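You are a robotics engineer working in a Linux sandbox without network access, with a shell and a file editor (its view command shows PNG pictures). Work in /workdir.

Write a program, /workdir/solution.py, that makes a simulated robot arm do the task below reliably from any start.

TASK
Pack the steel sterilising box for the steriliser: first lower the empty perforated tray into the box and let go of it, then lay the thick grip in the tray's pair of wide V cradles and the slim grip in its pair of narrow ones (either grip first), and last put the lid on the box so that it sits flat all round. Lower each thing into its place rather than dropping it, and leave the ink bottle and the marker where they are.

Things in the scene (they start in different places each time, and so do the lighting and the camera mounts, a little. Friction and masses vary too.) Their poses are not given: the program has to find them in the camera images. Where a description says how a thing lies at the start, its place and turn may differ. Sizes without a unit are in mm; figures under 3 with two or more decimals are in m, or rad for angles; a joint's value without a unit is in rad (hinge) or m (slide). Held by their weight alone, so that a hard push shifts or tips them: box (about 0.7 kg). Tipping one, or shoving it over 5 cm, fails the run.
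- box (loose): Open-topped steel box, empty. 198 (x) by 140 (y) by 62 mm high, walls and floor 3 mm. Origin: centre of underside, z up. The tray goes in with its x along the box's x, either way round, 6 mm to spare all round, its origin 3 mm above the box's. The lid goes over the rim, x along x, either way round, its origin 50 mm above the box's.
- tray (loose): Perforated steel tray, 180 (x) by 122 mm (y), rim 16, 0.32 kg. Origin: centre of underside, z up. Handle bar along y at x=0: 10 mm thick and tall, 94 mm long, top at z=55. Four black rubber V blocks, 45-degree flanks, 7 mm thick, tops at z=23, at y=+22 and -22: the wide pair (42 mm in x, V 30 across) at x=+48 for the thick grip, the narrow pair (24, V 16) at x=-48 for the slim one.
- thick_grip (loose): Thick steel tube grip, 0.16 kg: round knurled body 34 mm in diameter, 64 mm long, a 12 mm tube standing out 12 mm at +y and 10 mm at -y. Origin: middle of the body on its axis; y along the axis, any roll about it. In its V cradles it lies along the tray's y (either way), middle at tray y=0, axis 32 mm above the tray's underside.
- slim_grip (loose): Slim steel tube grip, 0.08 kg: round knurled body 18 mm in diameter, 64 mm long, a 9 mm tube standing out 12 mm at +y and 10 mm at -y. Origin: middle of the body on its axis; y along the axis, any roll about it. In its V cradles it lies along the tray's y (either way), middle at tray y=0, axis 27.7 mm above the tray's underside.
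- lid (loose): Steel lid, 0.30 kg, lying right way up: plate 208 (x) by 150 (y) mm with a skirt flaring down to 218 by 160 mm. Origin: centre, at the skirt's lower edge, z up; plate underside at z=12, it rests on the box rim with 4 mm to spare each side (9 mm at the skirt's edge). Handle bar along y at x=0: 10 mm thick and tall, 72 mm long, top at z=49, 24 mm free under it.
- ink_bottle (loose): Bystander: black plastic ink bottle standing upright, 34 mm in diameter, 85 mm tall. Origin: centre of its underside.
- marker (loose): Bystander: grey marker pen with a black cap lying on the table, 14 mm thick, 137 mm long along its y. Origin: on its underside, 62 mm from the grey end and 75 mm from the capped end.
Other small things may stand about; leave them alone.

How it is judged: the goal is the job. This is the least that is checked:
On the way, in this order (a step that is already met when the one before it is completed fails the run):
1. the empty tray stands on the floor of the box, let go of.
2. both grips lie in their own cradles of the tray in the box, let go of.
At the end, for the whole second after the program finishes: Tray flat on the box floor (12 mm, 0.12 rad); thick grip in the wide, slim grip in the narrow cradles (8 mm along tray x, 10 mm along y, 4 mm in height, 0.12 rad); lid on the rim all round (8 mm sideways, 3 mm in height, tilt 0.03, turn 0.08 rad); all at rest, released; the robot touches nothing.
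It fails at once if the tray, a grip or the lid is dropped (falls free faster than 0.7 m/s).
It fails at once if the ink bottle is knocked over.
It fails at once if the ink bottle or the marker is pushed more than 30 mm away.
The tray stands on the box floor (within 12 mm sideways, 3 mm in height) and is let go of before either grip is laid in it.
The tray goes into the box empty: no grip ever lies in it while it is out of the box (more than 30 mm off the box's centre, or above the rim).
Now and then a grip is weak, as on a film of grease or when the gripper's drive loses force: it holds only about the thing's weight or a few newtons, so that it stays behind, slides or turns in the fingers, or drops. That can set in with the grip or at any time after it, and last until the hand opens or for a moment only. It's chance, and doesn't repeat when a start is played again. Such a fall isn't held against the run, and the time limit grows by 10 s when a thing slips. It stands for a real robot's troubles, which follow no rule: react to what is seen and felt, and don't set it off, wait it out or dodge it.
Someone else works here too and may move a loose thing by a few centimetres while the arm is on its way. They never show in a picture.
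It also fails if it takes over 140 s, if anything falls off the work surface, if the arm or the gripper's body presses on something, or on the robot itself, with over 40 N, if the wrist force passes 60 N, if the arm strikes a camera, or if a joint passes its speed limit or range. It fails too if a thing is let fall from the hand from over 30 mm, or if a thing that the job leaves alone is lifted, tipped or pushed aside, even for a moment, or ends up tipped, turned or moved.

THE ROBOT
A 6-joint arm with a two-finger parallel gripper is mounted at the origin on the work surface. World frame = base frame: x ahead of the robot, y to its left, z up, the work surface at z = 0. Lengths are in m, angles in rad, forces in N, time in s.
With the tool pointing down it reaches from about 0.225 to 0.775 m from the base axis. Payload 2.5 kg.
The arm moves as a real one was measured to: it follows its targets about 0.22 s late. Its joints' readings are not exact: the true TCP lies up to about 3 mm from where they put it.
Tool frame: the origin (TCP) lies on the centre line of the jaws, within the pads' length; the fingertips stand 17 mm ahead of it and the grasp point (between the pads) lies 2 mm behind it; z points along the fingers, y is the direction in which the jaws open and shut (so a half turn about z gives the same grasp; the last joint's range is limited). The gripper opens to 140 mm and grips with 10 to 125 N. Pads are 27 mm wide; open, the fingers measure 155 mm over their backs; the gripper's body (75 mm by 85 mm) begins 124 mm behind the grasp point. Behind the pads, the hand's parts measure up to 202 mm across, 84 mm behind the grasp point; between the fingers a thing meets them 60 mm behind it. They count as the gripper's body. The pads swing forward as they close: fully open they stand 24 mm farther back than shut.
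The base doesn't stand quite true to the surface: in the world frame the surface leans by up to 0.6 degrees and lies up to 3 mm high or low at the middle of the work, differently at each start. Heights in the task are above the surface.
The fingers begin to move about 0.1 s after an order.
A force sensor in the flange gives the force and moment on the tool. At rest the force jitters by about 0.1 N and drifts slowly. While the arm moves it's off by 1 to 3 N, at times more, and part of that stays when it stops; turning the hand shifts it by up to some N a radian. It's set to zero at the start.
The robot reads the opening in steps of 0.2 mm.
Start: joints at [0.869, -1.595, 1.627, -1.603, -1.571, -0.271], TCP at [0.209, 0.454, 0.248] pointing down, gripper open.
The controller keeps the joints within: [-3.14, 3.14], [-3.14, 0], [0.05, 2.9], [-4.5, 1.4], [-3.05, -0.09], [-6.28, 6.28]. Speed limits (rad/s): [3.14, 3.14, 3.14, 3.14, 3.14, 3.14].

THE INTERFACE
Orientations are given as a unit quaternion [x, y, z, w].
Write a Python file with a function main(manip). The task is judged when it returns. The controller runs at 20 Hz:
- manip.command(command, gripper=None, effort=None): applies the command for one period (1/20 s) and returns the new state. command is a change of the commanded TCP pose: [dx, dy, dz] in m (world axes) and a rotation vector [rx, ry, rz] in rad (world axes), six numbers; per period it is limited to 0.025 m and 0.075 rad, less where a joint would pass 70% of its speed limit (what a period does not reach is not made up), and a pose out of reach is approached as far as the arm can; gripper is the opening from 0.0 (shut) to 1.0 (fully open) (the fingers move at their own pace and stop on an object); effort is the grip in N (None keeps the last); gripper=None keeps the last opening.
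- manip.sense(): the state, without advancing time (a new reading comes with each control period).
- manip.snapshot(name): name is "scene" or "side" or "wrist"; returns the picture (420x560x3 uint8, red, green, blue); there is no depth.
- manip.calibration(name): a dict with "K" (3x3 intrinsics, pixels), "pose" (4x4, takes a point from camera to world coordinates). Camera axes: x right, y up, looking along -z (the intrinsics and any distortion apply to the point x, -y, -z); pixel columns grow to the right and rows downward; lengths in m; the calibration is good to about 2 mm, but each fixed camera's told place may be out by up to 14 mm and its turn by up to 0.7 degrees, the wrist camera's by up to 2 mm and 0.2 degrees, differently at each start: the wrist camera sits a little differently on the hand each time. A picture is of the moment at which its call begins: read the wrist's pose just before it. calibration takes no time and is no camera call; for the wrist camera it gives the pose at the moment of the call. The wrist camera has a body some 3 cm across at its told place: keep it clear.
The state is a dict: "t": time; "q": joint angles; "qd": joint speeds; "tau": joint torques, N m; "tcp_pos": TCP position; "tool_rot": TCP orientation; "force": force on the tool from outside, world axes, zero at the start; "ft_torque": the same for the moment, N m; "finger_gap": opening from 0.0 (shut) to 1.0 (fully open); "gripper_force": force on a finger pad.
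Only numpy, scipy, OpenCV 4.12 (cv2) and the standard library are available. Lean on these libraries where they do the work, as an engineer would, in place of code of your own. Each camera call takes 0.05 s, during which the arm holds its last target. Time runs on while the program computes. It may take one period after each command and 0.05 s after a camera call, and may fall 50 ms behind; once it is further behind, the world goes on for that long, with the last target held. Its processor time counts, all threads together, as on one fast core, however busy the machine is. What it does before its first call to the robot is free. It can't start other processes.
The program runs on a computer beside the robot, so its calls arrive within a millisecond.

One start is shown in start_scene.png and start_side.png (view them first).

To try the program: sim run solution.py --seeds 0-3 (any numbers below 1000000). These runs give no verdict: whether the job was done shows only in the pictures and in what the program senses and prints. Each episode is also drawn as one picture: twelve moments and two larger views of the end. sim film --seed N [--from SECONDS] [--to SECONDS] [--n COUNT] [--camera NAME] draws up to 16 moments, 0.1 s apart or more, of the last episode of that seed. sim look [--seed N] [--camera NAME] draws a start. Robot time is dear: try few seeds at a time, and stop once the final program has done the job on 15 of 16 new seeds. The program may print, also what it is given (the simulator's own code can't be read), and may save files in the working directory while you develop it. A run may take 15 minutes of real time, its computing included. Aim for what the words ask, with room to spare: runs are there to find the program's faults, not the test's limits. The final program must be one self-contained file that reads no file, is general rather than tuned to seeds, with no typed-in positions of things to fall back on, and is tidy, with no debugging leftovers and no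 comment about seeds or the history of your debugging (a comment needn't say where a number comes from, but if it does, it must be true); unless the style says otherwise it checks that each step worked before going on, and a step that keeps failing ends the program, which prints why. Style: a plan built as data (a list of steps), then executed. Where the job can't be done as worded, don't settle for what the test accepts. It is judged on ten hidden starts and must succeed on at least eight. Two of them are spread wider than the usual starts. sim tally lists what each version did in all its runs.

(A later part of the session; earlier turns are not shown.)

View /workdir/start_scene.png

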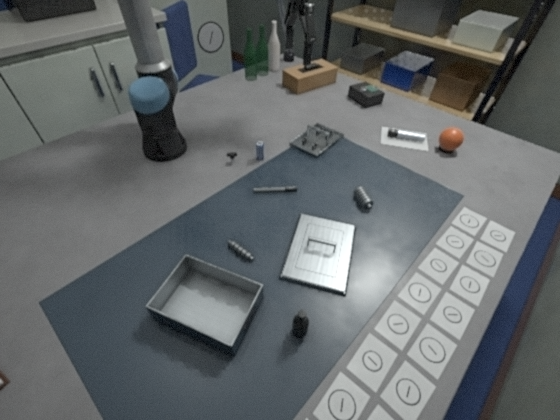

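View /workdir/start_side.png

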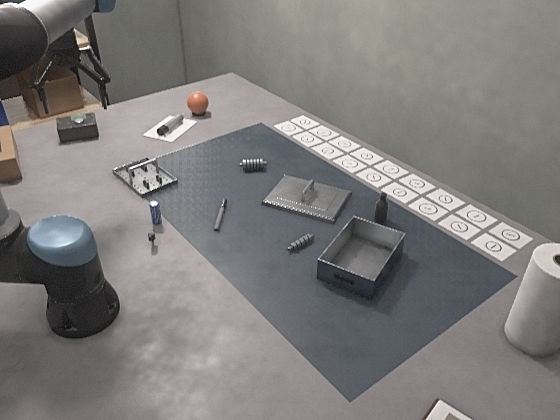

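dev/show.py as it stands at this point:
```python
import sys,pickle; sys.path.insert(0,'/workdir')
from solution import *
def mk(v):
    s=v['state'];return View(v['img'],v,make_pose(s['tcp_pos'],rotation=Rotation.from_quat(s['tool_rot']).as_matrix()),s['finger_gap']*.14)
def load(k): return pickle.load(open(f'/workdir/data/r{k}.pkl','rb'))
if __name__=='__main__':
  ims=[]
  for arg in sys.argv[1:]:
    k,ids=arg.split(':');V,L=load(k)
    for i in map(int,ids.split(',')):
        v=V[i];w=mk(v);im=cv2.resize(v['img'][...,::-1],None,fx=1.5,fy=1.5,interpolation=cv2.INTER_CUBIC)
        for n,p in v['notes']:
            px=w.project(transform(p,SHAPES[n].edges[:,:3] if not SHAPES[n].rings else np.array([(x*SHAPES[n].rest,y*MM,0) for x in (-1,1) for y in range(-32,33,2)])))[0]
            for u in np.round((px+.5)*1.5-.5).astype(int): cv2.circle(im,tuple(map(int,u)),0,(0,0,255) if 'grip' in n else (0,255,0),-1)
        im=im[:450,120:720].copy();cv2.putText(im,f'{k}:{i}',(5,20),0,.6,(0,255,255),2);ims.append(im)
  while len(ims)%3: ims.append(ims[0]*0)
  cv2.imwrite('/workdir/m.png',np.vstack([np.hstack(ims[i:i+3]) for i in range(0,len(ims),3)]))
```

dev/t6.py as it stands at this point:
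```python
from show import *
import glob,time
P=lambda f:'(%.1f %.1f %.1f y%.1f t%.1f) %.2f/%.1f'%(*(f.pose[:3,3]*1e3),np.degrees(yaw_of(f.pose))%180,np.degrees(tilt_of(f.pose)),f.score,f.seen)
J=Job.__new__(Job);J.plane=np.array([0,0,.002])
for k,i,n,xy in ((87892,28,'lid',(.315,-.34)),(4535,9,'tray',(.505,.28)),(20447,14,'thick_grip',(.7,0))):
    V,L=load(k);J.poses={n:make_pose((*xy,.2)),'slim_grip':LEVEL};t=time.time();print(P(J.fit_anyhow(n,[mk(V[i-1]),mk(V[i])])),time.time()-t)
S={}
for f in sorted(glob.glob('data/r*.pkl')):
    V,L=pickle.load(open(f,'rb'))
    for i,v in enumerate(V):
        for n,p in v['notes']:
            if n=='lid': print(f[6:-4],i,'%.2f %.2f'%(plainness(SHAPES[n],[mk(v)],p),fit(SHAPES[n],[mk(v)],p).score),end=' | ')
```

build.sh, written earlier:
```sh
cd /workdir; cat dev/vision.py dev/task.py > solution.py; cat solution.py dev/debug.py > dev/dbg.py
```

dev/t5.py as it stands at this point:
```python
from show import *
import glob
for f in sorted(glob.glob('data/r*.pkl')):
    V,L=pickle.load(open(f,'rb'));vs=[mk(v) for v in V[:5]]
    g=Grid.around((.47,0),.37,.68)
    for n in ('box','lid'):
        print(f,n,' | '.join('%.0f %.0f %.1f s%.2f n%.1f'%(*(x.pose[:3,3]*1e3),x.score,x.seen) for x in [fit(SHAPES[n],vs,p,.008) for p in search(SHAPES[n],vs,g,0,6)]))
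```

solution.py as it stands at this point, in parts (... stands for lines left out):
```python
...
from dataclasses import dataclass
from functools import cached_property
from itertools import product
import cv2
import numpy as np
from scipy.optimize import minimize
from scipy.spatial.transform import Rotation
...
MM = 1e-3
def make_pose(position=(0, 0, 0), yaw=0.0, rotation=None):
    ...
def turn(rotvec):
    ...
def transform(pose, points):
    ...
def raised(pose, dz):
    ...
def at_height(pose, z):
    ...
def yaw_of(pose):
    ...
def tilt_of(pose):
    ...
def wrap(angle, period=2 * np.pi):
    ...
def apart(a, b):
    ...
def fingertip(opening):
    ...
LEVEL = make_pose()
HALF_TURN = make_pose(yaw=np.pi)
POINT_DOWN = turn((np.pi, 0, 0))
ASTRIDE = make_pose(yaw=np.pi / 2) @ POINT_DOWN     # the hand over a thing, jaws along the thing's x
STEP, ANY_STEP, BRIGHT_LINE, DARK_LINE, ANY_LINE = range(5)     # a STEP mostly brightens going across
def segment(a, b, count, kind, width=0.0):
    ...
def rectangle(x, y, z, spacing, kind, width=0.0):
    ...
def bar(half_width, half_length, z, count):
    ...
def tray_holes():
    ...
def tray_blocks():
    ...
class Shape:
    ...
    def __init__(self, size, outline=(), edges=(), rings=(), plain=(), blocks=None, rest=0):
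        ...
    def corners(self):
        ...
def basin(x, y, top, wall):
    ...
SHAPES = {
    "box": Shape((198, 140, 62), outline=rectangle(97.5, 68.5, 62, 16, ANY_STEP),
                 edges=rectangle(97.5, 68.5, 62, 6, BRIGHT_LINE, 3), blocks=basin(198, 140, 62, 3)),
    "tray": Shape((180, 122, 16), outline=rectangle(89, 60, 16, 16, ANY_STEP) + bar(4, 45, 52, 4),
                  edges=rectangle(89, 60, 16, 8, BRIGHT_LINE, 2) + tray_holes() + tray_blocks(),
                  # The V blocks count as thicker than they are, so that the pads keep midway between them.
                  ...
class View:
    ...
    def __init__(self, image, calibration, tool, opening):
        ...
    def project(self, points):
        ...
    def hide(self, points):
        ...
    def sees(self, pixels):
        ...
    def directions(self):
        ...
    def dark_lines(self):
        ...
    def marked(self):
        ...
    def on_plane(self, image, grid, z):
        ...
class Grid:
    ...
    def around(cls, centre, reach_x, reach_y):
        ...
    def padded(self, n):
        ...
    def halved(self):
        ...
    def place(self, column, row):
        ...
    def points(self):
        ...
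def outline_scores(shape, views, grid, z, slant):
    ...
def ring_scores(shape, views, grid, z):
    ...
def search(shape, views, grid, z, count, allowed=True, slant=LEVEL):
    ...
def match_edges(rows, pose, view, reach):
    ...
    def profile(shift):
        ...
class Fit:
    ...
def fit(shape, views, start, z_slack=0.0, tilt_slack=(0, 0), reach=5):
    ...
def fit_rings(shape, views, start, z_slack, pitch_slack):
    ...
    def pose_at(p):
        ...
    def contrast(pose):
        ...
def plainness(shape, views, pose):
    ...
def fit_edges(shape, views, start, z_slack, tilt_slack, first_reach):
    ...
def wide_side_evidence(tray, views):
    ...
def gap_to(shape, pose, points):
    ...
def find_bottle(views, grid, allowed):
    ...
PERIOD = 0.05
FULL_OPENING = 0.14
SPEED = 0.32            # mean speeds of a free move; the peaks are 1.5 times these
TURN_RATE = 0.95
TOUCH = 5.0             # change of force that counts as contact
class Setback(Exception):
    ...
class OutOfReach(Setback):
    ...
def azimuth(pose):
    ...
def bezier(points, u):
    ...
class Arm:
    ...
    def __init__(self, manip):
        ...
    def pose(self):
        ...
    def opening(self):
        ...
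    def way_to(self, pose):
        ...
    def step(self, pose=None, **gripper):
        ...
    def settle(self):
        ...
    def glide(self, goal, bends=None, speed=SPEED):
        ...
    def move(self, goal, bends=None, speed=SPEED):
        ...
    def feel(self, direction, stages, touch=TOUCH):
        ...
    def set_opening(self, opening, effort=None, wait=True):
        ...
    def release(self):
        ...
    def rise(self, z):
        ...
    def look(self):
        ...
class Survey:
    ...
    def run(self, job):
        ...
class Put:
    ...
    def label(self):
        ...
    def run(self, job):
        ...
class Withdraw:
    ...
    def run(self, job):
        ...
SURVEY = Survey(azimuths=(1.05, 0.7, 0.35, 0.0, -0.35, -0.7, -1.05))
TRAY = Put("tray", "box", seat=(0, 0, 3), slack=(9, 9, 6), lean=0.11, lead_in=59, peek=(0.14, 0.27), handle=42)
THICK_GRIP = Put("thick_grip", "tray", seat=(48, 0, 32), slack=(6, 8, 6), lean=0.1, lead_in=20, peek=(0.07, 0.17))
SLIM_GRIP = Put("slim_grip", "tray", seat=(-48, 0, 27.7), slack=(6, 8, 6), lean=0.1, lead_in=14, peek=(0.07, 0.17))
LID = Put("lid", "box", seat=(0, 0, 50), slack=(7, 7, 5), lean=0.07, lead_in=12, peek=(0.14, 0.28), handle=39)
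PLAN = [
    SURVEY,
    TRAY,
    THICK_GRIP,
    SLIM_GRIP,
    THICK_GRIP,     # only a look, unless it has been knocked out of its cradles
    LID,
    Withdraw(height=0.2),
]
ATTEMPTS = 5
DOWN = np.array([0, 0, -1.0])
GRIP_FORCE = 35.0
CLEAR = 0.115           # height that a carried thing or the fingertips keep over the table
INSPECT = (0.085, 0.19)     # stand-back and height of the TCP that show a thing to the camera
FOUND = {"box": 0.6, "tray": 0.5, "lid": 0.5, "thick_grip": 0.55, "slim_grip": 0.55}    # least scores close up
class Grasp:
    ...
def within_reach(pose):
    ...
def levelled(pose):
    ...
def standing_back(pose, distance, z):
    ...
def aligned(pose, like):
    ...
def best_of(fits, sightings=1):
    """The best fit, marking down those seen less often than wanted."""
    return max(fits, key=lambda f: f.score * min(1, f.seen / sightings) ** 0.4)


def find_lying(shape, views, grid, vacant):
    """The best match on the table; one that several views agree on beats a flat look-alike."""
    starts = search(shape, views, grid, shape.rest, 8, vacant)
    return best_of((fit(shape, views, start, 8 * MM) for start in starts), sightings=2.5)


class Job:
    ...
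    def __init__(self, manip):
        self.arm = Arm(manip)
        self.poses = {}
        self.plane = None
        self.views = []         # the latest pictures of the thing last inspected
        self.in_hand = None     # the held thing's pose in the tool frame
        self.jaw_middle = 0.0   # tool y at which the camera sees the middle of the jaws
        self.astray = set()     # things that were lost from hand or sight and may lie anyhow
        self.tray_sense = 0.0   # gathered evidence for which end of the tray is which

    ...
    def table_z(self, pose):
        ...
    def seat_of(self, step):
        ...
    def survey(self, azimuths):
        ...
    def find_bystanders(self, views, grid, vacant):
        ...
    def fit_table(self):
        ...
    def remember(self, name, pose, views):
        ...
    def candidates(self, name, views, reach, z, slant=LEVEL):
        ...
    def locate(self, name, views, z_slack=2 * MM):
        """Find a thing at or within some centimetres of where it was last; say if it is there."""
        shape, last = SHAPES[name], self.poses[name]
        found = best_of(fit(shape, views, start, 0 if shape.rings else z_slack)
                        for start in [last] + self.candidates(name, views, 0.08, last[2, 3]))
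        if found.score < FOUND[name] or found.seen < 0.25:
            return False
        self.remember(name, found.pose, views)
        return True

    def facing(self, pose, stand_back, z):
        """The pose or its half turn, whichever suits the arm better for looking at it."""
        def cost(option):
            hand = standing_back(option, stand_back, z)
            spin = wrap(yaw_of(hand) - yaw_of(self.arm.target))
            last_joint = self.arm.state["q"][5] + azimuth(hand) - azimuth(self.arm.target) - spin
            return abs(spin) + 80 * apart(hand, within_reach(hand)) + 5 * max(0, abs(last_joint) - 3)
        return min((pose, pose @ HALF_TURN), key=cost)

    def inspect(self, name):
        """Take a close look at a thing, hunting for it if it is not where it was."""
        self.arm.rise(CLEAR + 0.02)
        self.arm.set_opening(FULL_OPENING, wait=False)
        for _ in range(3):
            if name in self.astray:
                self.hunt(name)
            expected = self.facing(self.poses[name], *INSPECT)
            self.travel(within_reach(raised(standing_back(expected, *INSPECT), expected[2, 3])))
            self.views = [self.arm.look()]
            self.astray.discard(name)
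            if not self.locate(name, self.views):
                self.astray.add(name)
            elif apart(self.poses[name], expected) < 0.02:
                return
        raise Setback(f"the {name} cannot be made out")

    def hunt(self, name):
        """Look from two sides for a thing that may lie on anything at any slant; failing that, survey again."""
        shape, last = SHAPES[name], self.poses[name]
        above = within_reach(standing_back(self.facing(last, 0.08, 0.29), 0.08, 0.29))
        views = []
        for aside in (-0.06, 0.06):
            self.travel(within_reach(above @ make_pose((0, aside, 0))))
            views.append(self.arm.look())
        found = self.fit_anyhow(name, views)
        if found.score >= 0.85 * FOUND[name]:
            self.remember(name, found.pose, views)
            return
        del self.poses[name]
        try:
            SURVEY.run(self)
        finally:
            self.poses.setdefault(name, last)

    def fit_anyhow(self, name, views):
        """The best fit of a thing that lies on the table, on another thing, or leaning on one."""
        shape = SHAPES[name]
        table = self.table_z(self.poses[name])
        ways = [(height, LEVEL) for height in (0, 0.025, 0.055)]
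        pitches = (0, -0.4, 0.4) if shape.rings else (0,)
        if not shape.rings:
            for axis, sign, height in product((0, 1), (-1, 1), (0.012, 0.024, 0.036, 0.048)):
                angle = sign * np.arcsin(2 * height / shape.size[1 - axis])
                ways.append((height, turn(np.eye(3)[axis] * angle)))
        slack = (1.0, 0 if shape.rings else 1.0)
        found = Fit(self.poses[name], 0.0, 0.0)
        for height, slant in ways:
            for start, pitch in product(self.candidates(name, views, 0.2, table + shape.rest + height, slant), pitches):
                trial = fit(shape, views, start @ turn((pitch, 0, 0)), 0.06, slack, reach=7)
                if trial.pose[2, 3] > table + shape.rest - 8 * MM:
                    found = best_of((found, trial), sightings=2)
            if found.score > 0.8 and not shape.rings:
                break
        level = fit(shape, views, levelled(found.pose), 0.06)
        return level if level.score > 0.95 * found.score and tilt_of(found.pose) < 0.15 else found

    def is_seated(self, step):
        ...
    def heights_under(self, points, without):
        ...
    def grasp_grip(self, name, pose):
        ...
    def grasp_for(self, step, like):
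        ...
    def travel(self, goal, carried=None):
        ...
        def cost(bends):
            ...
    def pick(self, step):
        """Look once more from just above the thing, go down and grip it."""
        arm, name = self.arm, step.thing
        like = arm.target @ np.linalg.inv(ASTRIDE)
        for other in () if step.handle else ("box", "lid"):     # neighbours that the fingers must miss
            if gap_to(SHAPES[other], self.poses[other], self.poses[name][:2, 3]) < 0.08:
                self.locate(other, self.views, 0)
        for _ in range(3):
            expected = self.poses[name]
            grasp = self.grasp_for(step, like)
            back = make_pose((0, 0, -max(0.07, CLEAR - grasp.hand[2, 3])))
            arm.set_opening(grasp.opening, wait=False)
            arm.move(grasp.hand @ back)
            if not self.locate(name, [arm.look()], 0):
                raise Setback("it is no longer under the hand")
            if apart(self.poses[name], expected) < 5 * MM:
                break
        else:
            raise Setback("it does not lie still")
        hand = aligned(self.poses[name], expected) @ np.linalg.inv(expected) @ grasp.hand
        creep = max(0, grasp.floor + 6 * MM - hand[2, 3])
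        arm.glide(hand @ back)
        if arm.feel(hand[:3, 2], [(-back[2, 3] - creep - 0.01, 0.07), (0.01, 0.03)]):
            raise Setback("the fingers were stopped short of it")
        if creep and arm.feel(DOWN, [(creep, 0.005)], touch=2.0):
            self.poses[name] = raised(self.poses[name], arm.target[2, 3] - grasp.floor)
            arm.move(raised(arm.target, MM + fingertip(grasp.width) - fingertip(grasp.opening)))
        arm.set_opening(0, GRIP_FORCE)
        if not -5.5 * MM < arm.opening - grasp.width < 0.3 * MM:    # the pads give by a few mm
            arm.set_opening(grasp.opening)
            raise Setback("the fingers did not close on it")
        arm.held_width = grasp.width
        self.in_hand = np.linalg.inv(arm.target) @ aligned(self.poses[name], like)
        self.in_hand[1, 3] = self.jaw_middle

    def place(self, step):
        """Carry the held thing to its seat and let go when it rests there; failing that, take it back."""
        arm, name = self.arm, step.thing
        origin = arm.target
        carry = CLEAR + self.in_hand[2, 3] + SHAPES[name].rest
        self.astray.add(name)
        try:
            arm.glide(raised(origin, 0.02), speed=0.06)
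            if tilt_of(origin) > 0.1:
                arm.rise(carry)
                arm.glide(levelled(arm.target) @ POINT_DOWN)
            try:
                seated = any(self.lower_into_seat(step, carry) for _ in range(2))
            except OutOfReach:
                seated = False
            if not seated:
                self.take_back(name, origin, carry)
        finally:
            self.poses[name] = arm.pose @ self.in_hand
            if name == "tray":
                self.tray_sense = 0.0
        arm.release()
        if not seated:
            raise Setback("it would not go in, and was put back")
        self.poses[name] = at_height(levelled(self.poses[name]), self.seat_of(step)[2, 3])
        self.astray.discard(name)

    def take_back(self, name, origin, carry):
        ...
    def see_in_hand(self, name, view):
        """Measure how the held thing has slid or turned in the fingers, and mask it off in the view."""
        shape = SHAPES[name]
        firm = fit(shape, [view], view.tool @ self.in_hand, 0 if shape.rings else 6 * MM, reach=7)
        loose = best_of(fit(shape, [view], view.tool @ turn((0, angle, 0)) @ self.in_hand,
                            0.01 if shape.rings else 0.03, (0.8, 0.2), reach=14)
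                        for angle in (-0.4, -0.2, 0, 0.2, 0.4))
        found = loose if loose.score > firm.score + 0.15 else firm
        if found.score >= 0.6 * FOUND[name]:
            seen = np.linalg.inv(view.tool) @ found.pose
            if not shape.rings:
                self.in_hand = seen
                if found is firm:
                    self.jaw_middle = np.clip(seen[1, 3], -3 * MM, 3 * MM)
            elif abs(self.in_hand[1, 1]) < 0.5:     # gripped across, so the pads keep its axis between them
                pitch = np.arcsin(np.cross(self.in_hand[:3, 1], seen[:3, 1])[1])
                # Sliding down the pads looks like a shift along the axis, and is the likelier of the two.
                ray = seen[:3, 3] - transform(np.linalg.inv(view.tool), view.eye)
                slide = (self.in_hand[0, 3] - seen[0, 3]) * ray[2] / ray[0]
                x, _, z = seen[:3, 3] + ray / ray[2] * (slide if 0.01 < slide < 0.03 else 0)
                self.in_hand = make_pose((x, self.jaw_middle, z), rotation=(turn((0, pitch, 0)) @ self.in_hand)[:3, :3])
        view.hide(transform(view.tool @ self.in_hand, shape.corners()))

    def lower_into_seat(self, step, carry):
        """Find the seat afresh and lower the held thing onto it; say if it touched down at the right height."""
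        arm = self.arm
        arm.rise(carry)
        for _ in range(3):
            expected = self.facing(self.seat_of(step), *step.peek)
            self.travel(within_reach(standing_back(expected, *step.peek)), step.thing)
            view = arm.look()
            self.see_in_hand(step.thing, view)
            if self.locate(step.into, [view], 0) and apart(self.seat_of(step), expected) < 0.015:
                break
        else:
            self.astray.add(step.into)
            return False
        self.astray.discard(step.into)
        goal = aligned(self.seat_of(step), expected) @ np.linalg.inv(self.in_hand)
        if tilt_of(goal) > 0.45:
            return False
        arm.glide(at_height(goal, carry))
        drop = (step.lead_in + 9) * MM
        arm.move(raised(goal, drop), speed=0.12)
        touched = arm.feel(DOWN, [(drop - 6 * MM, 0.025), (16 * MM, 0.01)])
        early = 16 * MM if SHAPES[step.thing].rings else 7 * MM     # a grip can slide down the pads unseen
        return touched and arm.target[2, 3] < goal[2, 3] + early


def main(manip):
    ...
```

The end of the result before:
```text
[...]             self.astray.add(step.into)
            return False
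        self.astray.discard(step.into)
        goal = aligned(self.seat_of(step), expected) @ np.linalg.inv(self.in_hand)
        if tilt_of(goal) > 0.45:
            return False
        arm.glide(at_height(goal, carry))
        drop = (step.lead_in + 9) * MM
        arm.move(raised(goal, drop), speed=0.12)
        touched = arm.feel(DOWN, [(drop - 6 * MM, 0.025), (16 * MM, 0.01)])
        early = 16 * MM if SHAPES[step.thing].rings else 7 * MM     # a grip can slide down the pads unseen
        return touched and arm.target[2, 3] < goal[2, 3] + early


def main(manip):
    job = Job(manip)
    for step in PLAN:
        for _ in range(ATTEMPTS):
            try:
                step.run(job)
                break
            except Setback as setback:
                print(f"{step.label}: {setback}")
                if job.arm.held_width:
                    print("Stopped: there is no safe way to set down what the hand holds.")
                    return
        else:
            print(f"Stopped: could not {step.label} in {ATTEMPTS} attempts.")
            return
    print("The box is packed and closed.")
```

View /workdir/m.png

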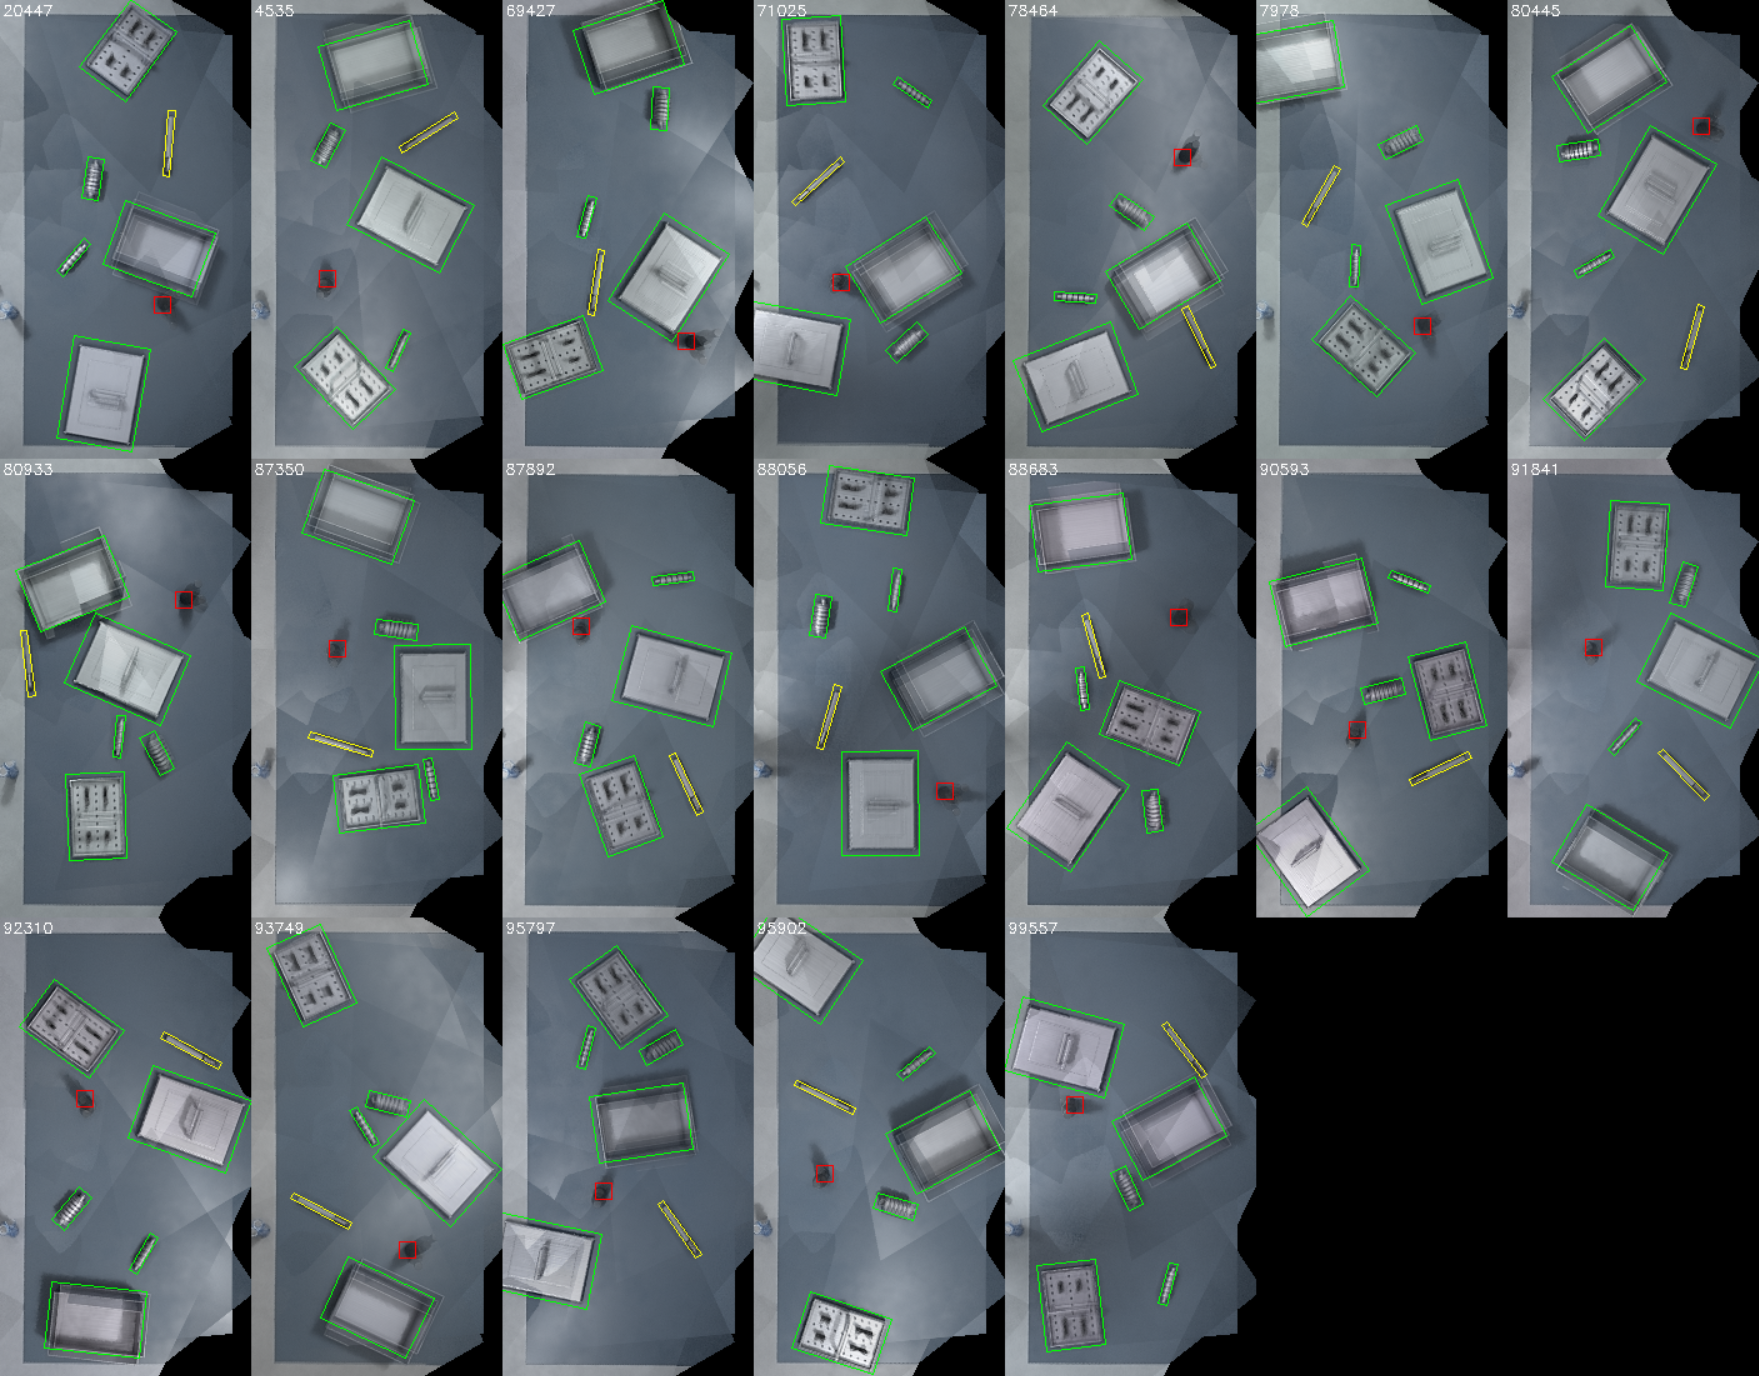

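```bash
cd /workdir; python3 - <<'E'
s=open('dev/task.py').read()
s=s.replace("        shape, last = SHAPES[name], self.poses[name]\n        above =","        last = self.poses[name]\n        above =").replace("grasp.floor + 6 * MM","grasp.floor + 7 * MM")
open('dev/task.py','w').write(s)
E
sh dev/build.sh; python3 -m pyflakes solution.py; cat > dev/t9.py <<'E'
from show import *
import glob
for f in sorted(glob.glob('data/r*.pkl')):
    V,L=pickle.load(open(f,'rb'))
    print(f[6:-4],[round(float(wide_side_evidence(p,[mk(v)])),2) for v in V if v['state']['finger_gap']>.09 for n,p in v['notes'] if n=='tray'])
    if V[6]['state']['t']<8:
        vs=[mk(v) for v in V[:7]]
        print('    ',' | '.join('%.0f %.0f s%.2f n%.1f'%(*(x.pose[:2,3]*1e3),x.score,x.seen) for x in [fit(SHAPES['box'],vs,p,.008) for p in search(SHAPES['box'],vs,Grid.around((.47,0),.37,.68),0,1)+[make_pose((.341,-.677,0),.21)]]))
E
python3 dev/t9.py
```

```text
20447 [0.22, 0.27, 0.28, 0.26, 0.19, 0.21, 0.22, 0.19, 0.2, 0.33]
     632 47 s0.93 n4.1 | 340 -684 s0.67 n1.5
4535 [0.36, 0.35, 0.23, 0.23, 0.21, 0.36, 0.18, 0.15, 0.18, 0.23]
     542 -392 s0.76 n3.7 | 340 -686 s0.53 n1.5
69427 [0.37, 0.17, 0.11, 0.07, 0.15, 0.18, 0.14]
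71025 [0.3, 0.19, 0.37, 0.28, 0.21, 0.25, 0.16, 0.18, 0.23, 0.29, 0.18, 0.2, 0.25]
     609 98 s0.67 n4.3 | 344 -683 s0.64 n1.5
78464 [0.2, 0.2, 0.27, 0.1, 0.04, 0.28, 0.27, 0.09, 0.12, 0.16, 0.17]
     630 112 s0.98 n4.3 | 343 -681 s0.31 n1.6
7978 [0.22, 0.27, 0.27, 0.22, 0.24, 0.23, 0.22, 0.25, 0.23, 0.18, 0.08, 0.11, 0.19]
     336 -402 s0.91 n2.7 | 345 -682 s0.61 n1.5
80445 [0.1, 0.25, 0.02, 0.02, 0.23]
80933 [0.47, 0.24, 0.31, 0.51, 0.19, 0.25, 0.12, 0.19, 0.28, 0.3]
87350 [0.26, 0.2, 0.11, 0.21, 0.23, 0.1, 0.15, 0.12, 0.11, 0.13, 0.15]
87892 [0.2, 0.1, 0.32, 0.39, 0.19, 0.19, 0.21, 0.24]
     362 -234 s0.91 n2.6 | 342 -683 s0.48 n1.6
88056 [0.28, 0.35, 0.27, 0.43, 0.31, 0.18, 0.26, 0.32, 0.21]
     694 -23 s0.94 n3.7 | 345 -682 s0.53 n1.5
88683 [0.44, 0.4, 0.24, 0.2, 0.13, 0.19, 0.32]
90593 [0.31, 0.42, 0.14, 0.16, 0.21, 0.14, 0.22]
91841 [0.3, 0.13, 0.25, 0.03, 0.12, 0.16, 0.12]
92310 [0.51, 0.47, 0.17, 0.22, 0.14, 0.15, 0.26, 0.33]
93749 [0.24, 0.09, 0.3, 0.22, 0.16, 0.16, 0.14, 0.09, 0.12, 0.12, 0.14]
     553 387 s0.91 n3.6 | 340 -684 s0.60 n1.5
95797 [0.25, 0.14, 0.23, 0.12, 0.18, 0.13, 0.29, 0.19]
     584 -57 s0.92 n3.7 | 341 -685 s0.47 n1.6
95902 [0.36, 0.42, 0.17, 0.13, 0.2, 0.18, 0.21]
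99557 [0.31, 0.25, 0.3, 0.23, 0.19, 0.28, 0.27]
```

```bash
cd /workdir; python3 - <<'E'
def rep(a,b):
    global s
    assert a in s,a
    s=s.replace(a,b)
s=open('dev/task.py').read()
rep("sightings=2.5","sightings=3");rep("sightings) ** 0.4","sightings) ** 0.5")
rep('''            self.poses[name] = arm.pose @ self.in_hand
            if name == "tray":
                self.tray_sense = 0.0
''','''            self.poses[name] = arm.pose @ aligned(self.in_hand, np.linalg.inv(origin) @ self.poses[name])
''')
open('dev/task.py','w').write(s)
E
sh dev/build.sh; sim run solution.py --seeds 100-107
```

```text
seed 100: ran (80.78 s, 1.98 s of it while the program computed)
  peaks (forces smoothed over 0.04 s; joint_speed as a share of its limit): {'wrist_N': 14.05, 'joint_speed': 0.51}
  printed:
    The box is packed and closed.
seed 101: ran (71.63 s, 1.98 s of it while the program computed)
  peaks (forces smoothed over 0.04 s; joint_speed as a share of its limit): {'wrist_N': 10.18, 'joint_speed': 0.57}
  printed:
    The box is packed and closed.
seed 102: ran (71.94 s, 2.04 s of it while the program computed)
  peaks (forces smoothed over 0.04 s; joint_speed as a share of its limit): {'wrist_N': 14.38, 'joint_speed': 0.31}; upsets: ['tray was moved 26 mm at 10.9 s']
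  printed:
    The box is packed and closed.
seed 103: ran (74.74 s, 1.99 s of it while the program computed)
  peaks (forces smoothed over 0.04 s; joint_speed as a share of its limit): {'wrist_N': 13.63, 'joint_speed': 0.4}; upsets: ['tray was moved 18 mm at 11.6 s']
  printed:
    The box is packed and closed.
seed 104: ran (70.83 s, 2.03 s of it while the program computed)
  peaks (forces smoothed over 0.04 s; joint_speed as a share of its limit): {'wrist_N': 13.75, 'joint_speed': 0.42}
  printed:
    The box is packed and closed.
seed 105: ran (75.27 s, 1.97 s of it while the program computed)
  peaks (forces smoothed over 0.04 s; joint_speed as a share of its limit): {'wrist_N': 13.14, 'joint_speed': 0.41}; upsets: ['tray was moved 29 mm at 11.7 s']
  printed:
    The box is packed and closed.
seed 106: ran (39.59 s, 1.89 s of it while the program computed)
  peaks (forces smoothed over 0.04 s; joint_speed as a share of its limit): {'wrist_N': 9.09, 'joint_speed': 0.33}
  printed:
    put the thick_grip in place: it is no longer under the hand
    put the thick_grip in place: it is no longer under the hand
    put the thick_grip in place: it is no longer under the hand
    put the thick_grip in place: it is no longer under the hand
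    put the thick_grip in place: it is no longer under the hand
    Stopped: could not put the thick_grip in place in 5 attempts.
seed 107: ran (76.78 s, 1.98 s of it while the program computed)
  peaks (forces smoothed over 0.04 s; joint_speed as a share of its limit): {'wrist_N': 12.93, 'joint_speed': 0.63}
  printed:
    The box is packed and closed.
seed 100 drawn, picture: /workdir/pics/film_42_100.png
seed 101 drawn, picture: /workdir/pics/film_42_101.png
seed 102 drawn, picture: /workdir/pics/film_42_102.png
seed 103 drawn, picture: /workdir/pics/film_42_103.png
seed 104 drawn, picture: /workdir/pics/film_42_104.png
seed 105 drawn, picture: /workdir/pics/film_42_105.png
seed 106 drawn, picture: /workdir/pics/film_42_106.png
seed 107 drawn, picture: /workdir/pics/film_42_107.png
8 run
```

```bash
cd /workdir; sim run dev/dbg.py --seeds 106 > run5.txt; grep -E 'key|thick' run5.txt | head -8; k=$(grep key run5.txt | awk '{print $2}'); python3 dev/show.py $k:11,12,13; grep -hE 'locate (thick|slim)_grip True' run[1-4].txt | awk '{print $11}' | sort -n | head -8
```

View /workdir/m.png

```text
    key 69771
    7.8 v6 survey box(475.1 -388.5 -0.5 y177.8 t0.0) tray(679.7 20.2 1.9 y76.9 t0.0) lid(413.8 433.4 2.8 y118.7 t0.0) thick_grip(605.4 301.7 19.9 y39.4 t0.0) slim_grip(631.2 -209.6 9.8 y162.5 t0.0) marker(442.5 -73.2 7.8 y55.4 t0.0) ink_bottle(421.0 121.0 1.5 y0.0 t0.0)
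    27.8 v11 locate thick_grip True (606.8 299.9 19.9 y39.6 t0.0) 0.91/1.0 0.91/1.0 0.91/1.0
    28.9 v12 locate thick_grip False (606.8 299.9 19.9 y39.6 t0.0) 0.46/1.0 0.46/1.0 0.46/1.0
    put the thick_grip in place: it is no longer under the hand
    30.2 v13 locate thick_grip True (606.6 299.9 19.9 y39.8 t0.0) 0.88/1.0 0.88/1.0 0.88/1.0
    31.3 v14 locate thick_grip False (606.6 299.9 19.9 y39.8 t0.0) 0.46/1.0 0.46/1.0 0.46/1.0
    put the thick_grip in place: it is no longer under the hand
0.76/1.0
0.76/1.0
0.77/1.0
0.79/1.0
0.79/1.0
0.80/1.0
0.81/1.0
0.81/1.0
```

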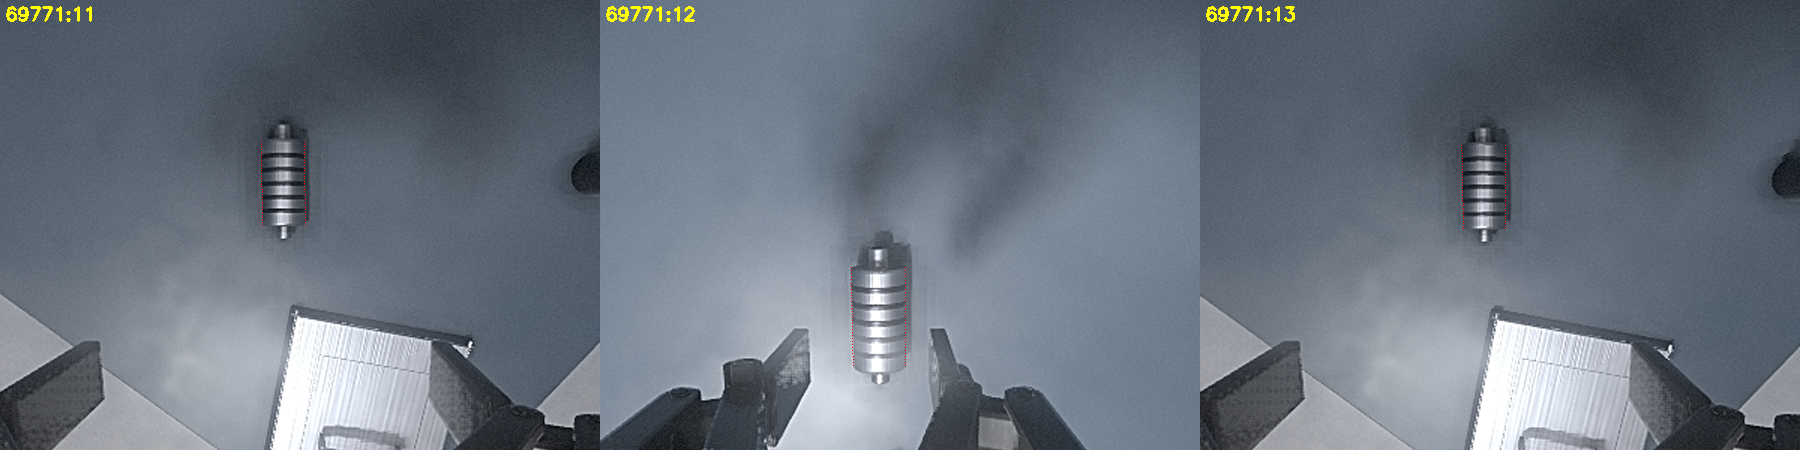

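```bash
cd /workdir; python3 - <<'E'
def rep(a,b):
    global s
    assert a in s,a
    s=s.replace(a,b)
s=open('dev/task.py').read()
rep('''        if found.score < FOUND[name] or found.seen < 0.25:
''','''        # Glare can fade a grip's rings; less of them will do to confirm that it has not moved.
        needed = FOUND[name] * (0.55 if shape.rings and apart(found.pose, last) < 6 * MM else 1)
        if found.score < needed or found.seen < 0.25:
''')
rep('''whichever suits the arm better for looking at it."""
''','''whichever is better looked at: the nearer, or the other after a failed look."""
        turning_cost, self.dazzled = (-1 if self.dazzled else 1), False

''')
rep("return abs(spin) + 80","return turning_cost * abs(spin) + 80")
rep("        self.tray_sense = 0.0   #","        self.dazzled = False    # whether the last close look failed, as it may in glare\n        self.tray_sense = 0.0   #")
rep('''                raise Setback("it is no longer under the hand")''','''                self.dazzled = True
                raise Setback("it cannot be seen under the hand")''')
rep('''                self.astray.add(name)
            elif''','''                self.astray.add(name)
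                self.dazzled = True
            elif''')
rep('''            if self.locate(step.into, [view], 0) and apart(self.seat_of(step), expected) < 0.015:
''','''            self.dazzled = not self.locate(step.into, [view], 0)
            if not self.dazzled and apart(self.seat_of(step), expected) < 0.015:
''')
rep("0.01 < slide < 0.03","0.01 < slide < 0.025")
open('dev/task.py','w').write(s)
E
sh dev/build.sh; python3 -m pyflakes solution.py; awk 'length>120{print FNR": "length}' solution.py
cat dev/dbg.py - > dev/blind.py <<'E'

_loc=Job.locate;_n={}
def _l(self,name,views,*a):
    _n[name]=_n.get(name,0)+1
    if (name,_n[name]) in (('tray',2),('box',1),('slim_grip',1)): print('FORCED MISS',name);return False
    return _loc(self,name,views,*a)
Job.locate=_l
E
sim run dev/blind.py --seeds 106 | grep -vE 'feel|survey' | cut -c1-130
```

```text
seed 106: ran (83.98 s, 2.27 s of it while the program computed)
  peaks (forces smoothed over 0.04 s; joint_speed as a share of its limit): {'wrist_N': 13.0, 'joint_speed': 0.57}
  printed:
    key 69771
    12.1 v7 locate tray True (680.2 19.2 2.1 y77.1 t0.0) 0.95/1.0 0.95/1.0 0.33/1.0
    FORCED MISS tray
    put the tray in place: it cannot be seen under the hand
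    17.3 v9 locate tray True (678.9 17.2 2.1 y77.0 t0.0) 0.96/1.0 0.96/1.0 0.62/1.0
    18.5 v10 locate tray True (679.7 17.7 2.1 y77.1 t0.0) 0.89/0.6 0.89/0.6 0.27/0.8
    24.1 v11 see_in_hand None (-0.3 0.1 42.1 y90.0 t0.0) 0.79/0.5 0.79/0.5 0.79/0.5 gap 8.7 gf 35
    FORCED MISS box
    24.7 v12 see_in_hand None (-0.3 0.1 42.1 y90.0 t0.0) 0.79/0.5 0.79/0.5 0.79/0.5 gap 8.7 gf 35
    24.7 v12 locate box True (475.5 -389.8 -0.5 y177.9 t0.0) 0.95/1.0 0.95/1.0 0.61/1.0
    29.8 v12 lower_into_seat tray True dz -1.0
    31.5 v13 locate tray True (477.0 -389.7 2.1 y177.7 t0.0) 0.83/1.0 0.83/1.0 0.54/1.0
    31.5 v13 locate box True (475.1 -390.1 -0.5 y177.9 t0.0) 0.95/1.0 0.95/1.0 0.64/1.0
    31.5 v13 is_seated tray True ERR (-1.9 -0.5 -1.2 y-0.2 t0.2)
    34.2 v14 locate thick_grip True (607.1 300.1 19.9 y39.4 t0.0) 0.91/1.0 0.91/1.0 0.91/1.0
    35.2 v15 locate thick_grip True (605.9 299.3 19.9 y41.2 t0.0) 0.46/1.0 0.45/1.0 0.45/1.0
    42.0 v16 see_in_hand None (0.1 0.1 3.3 y90.0 t0.0) 0.58/0.9 0.57/0.9 0.57/0.9 gap 32.1 gf 34
    42.0 v16 locate tray True (476.9 -389.9 2.5 y177.8 t0.0) 0.88/0.9 0.88/0.9 0.36/0.9
    45.6 v16 lower_into_seat thick_grip True dz -1.7
    47.4 v17 locate thick_grip True (430.0 -388.1 34.5 y-2.3 t0.0) 0.92/1.0 0.92/1.0 0.92/1.0
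    47.4 v17 locate tray True (478.4 -389.8 2.4 y177.3 t0.0) 0.89/1.0 0.89/1.0 0.42/1.0
    47.4 v17 is_seated thick_grip True ERR (0.4 0.6 0.0 y0.4 t0.0)
    FORCED MISS slim_grip
    51.0 v20 hunt slim_grip (631.6 -212.2 14.1 y162.4 t0.0) 0.97/2.0 0.97/2.0 0.97/2.0
    52.4 v21 locate slim_grip True (631.7 -212.0 14.1 y163.3 t0.0) 0.97/1.0 0.97/1.0 0.97/1.0
    53.4 v22 locate slim_grip True (630.9 -213.1 14.1 y162.9 t0.0) 0.82/1.0 0.82/1.0 0.82/1.0
    59.4 v23 see_in_hand None (1.0 0.1 4.9 y90.0 t0.0) 0.55/0.9 0.54/0.9 0.54/0.9 gap 15.3 gf 36
    59.4 v23 locate tray True (478.3 -390.5 2.4 y177.2 t0.0) 0.76/0.9 0.76/0.9 0.39/1.0
    62.2 v23 lower_into_seat slim_grip True dz 4.0
    63.9 v24 locate slim_grip True (527.5 -390.8 30.1 y176.6 t0.0) 0.90/1.0 0.90/1.0 0.90/1.0
    63.9 v24 locate tray True (479.5 -390.3 1.9 y177.1 t0.0) 0.83/1.0 0.80/1.0 0.49/1.0
    63.9 v24 is_seated slim_grip True ERR (0.1 -2.0 0.0 y-0.5 t0.0)
    64.9 v25 locate thick_grip True (431.3 -388.2 34.4 y-2.4 t0.0) 0.91/1.0 0.91/1.0 0.91/1.0
    64.9 v25 locate tray True (479.6 -390.2 1.8 y177.0 t0.0) 0.78/1.0 0.78/1.0 0.32/1.0
    64.9 v25 is_seated thick_grip True ERR (0.4 0.5 0.0 y0.6 t0.0)
    67.9 v26 locate lid True (415.0 431.3 3.3 y119.0 t0.0) 0.83/1.0 0.83/1.0 0.49/1.0
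    69.0 v27 locate lid True (415.6 432.1 3.3 y118.5 t0.0) 0.82/0.6 0.82/0.6 0.46/0.7
    76.5 v28 see_in_hand None (0.4 -0.1 39.4 y89.9 t0.0) 0.73/0.5 0.69/0.5 0.69/0.5 gap 8.5 gf 35
    76.5 v28 locate box True (475.5 -390.2 -0.5 y177.8 t0.0) 0.92/0.6 0.92/0.6 0.82/0.6
    79.8 v28 lower_into_seat lid True dz -0.9
    81.4 v29 locate lid True (476.8 -389.7 50.0 y177.7 t0.0) 0.87/1.0 0.87/1.0 0.38/1.0
    82.4 v30 is_seated lid True ERR (-1.2 -0.5 0.7 y0.0 t1.3)
    The box is packed and closed.
seed 106 drawn, picture: /workdir/pics/film_44_106.png
1 run
```

```bash
cd /workdir; python3 - <<'E'
s=open('dev/task.py').read()
a='''        level = fit(shape, views, levelled(found.pose), 0.06)
'''
assert a in s
s=s.replace(a,a+'''        if shape.rings and level.pose[2, 3] < table + shape.rest + 6 * MM:     # rings give only a rough height
            level.pose = at_height(level.pose, table + shape.rest)
''')
open('dev/task.py','w').write(s)
E
sh dev/build.sh; python3 -m pyflakes solution.py; python3 dev/t6.py | head -3; sim run solution.py --seeds 200-207 | grep -v drawn
```

```text
(283.6 -388.1 2.1 y153.3 t0.0) 0.82/1.6 0.10786104202270508
(457.4 330.4 2.8 y46.8 t0.0) 0.93/1.6 0.09081101417541504
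(490.4 -127.1 31.9 y166.6 t4.5) 0.30/1.0 0.22246551513671875
seed 200: ran (80.42 s, 3.22 s of it while the program computed)
  peaks (forces smoothed over 0.04 s; joint_speed as a share of its limit): {'wrist_N': 11.0, 'joint_speed': 0.57}
  printed:
    put the lid in place: it slipped out of the fingers
    The box is packed and closed.
seed 201: ran (75.79 s, 1.99 s of it while the program computed)
  peaks (forces smoothed over 0.04 s; joint_speed as a share of its limit): {'wrist_N': 16.64, 'joint_speed': 0.6}
  printed:
    The box is packed and closed.
seed 202: ran (80.45 s, 2.15 s of it while the program computed)
  peaks (forces smoothed over 0.04 s; joint_speed as a share of its limit): {'wrist_N': 11.72, 'joint_speed': 0.59}
  printed:
    The box is packed and closed.
seed 203: ran (79.97 s, 2.02 s of it while the program computed)
  peaks (forces smoothed over 0.04 s; joint_speed as a share of its limit): {'wrist_N': 10.65, 'joint_speed': 0.6}; upsets: ['tray was moved 23 mm at 12.2 s']
  printed:
    The box is packed and closed.
seed 204: ran (85.99 s, 1.94 s of it while the program computed)
  peaks (forces smoothed over 0.04 s; joint_speed as a share of its limit): {'wrist_N': 15.99, 'joint_speed': 0.48}
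  printed:
    put the lid in place: it slipped out of the fingers
    The box is packed and closed.
seed 205: ran (88.23 s, 1.98 s of it while the program computed)
  peaks (forces smoothed over 0.04 s; joint_speed as a share of its limit): {'wrist_N': 11.21, 'joint_speed': 0.57}; upsets: ['tray was moved 21 mm at 11.9 s']
  printed:
    The box is packed and closed.
seed 206: ran (75.43 s, 1.93 s of it while the program computed)
  peaks (forces smoothed over 0.04 s; joint_speed as a share of its limit): {'wrist_N': 13.83, 'joint_speed': 0.51}; upsets: ['tray was moved 22 mm at 12.3 s']
  printed:
    The box is packed and closed.
seed 207: ran (75.73 s, 1.97 s of it while the program computed)
  peaks (forces smoothed over 0.04 s; joint_speed as a share of its limit): {'wrist_N': 10.64, 'joint_speed': 0.52}; upsets: ['tray was moved 16 mm at 11.9 s']
  printed:
    The box is packed and closed.
8 run
```

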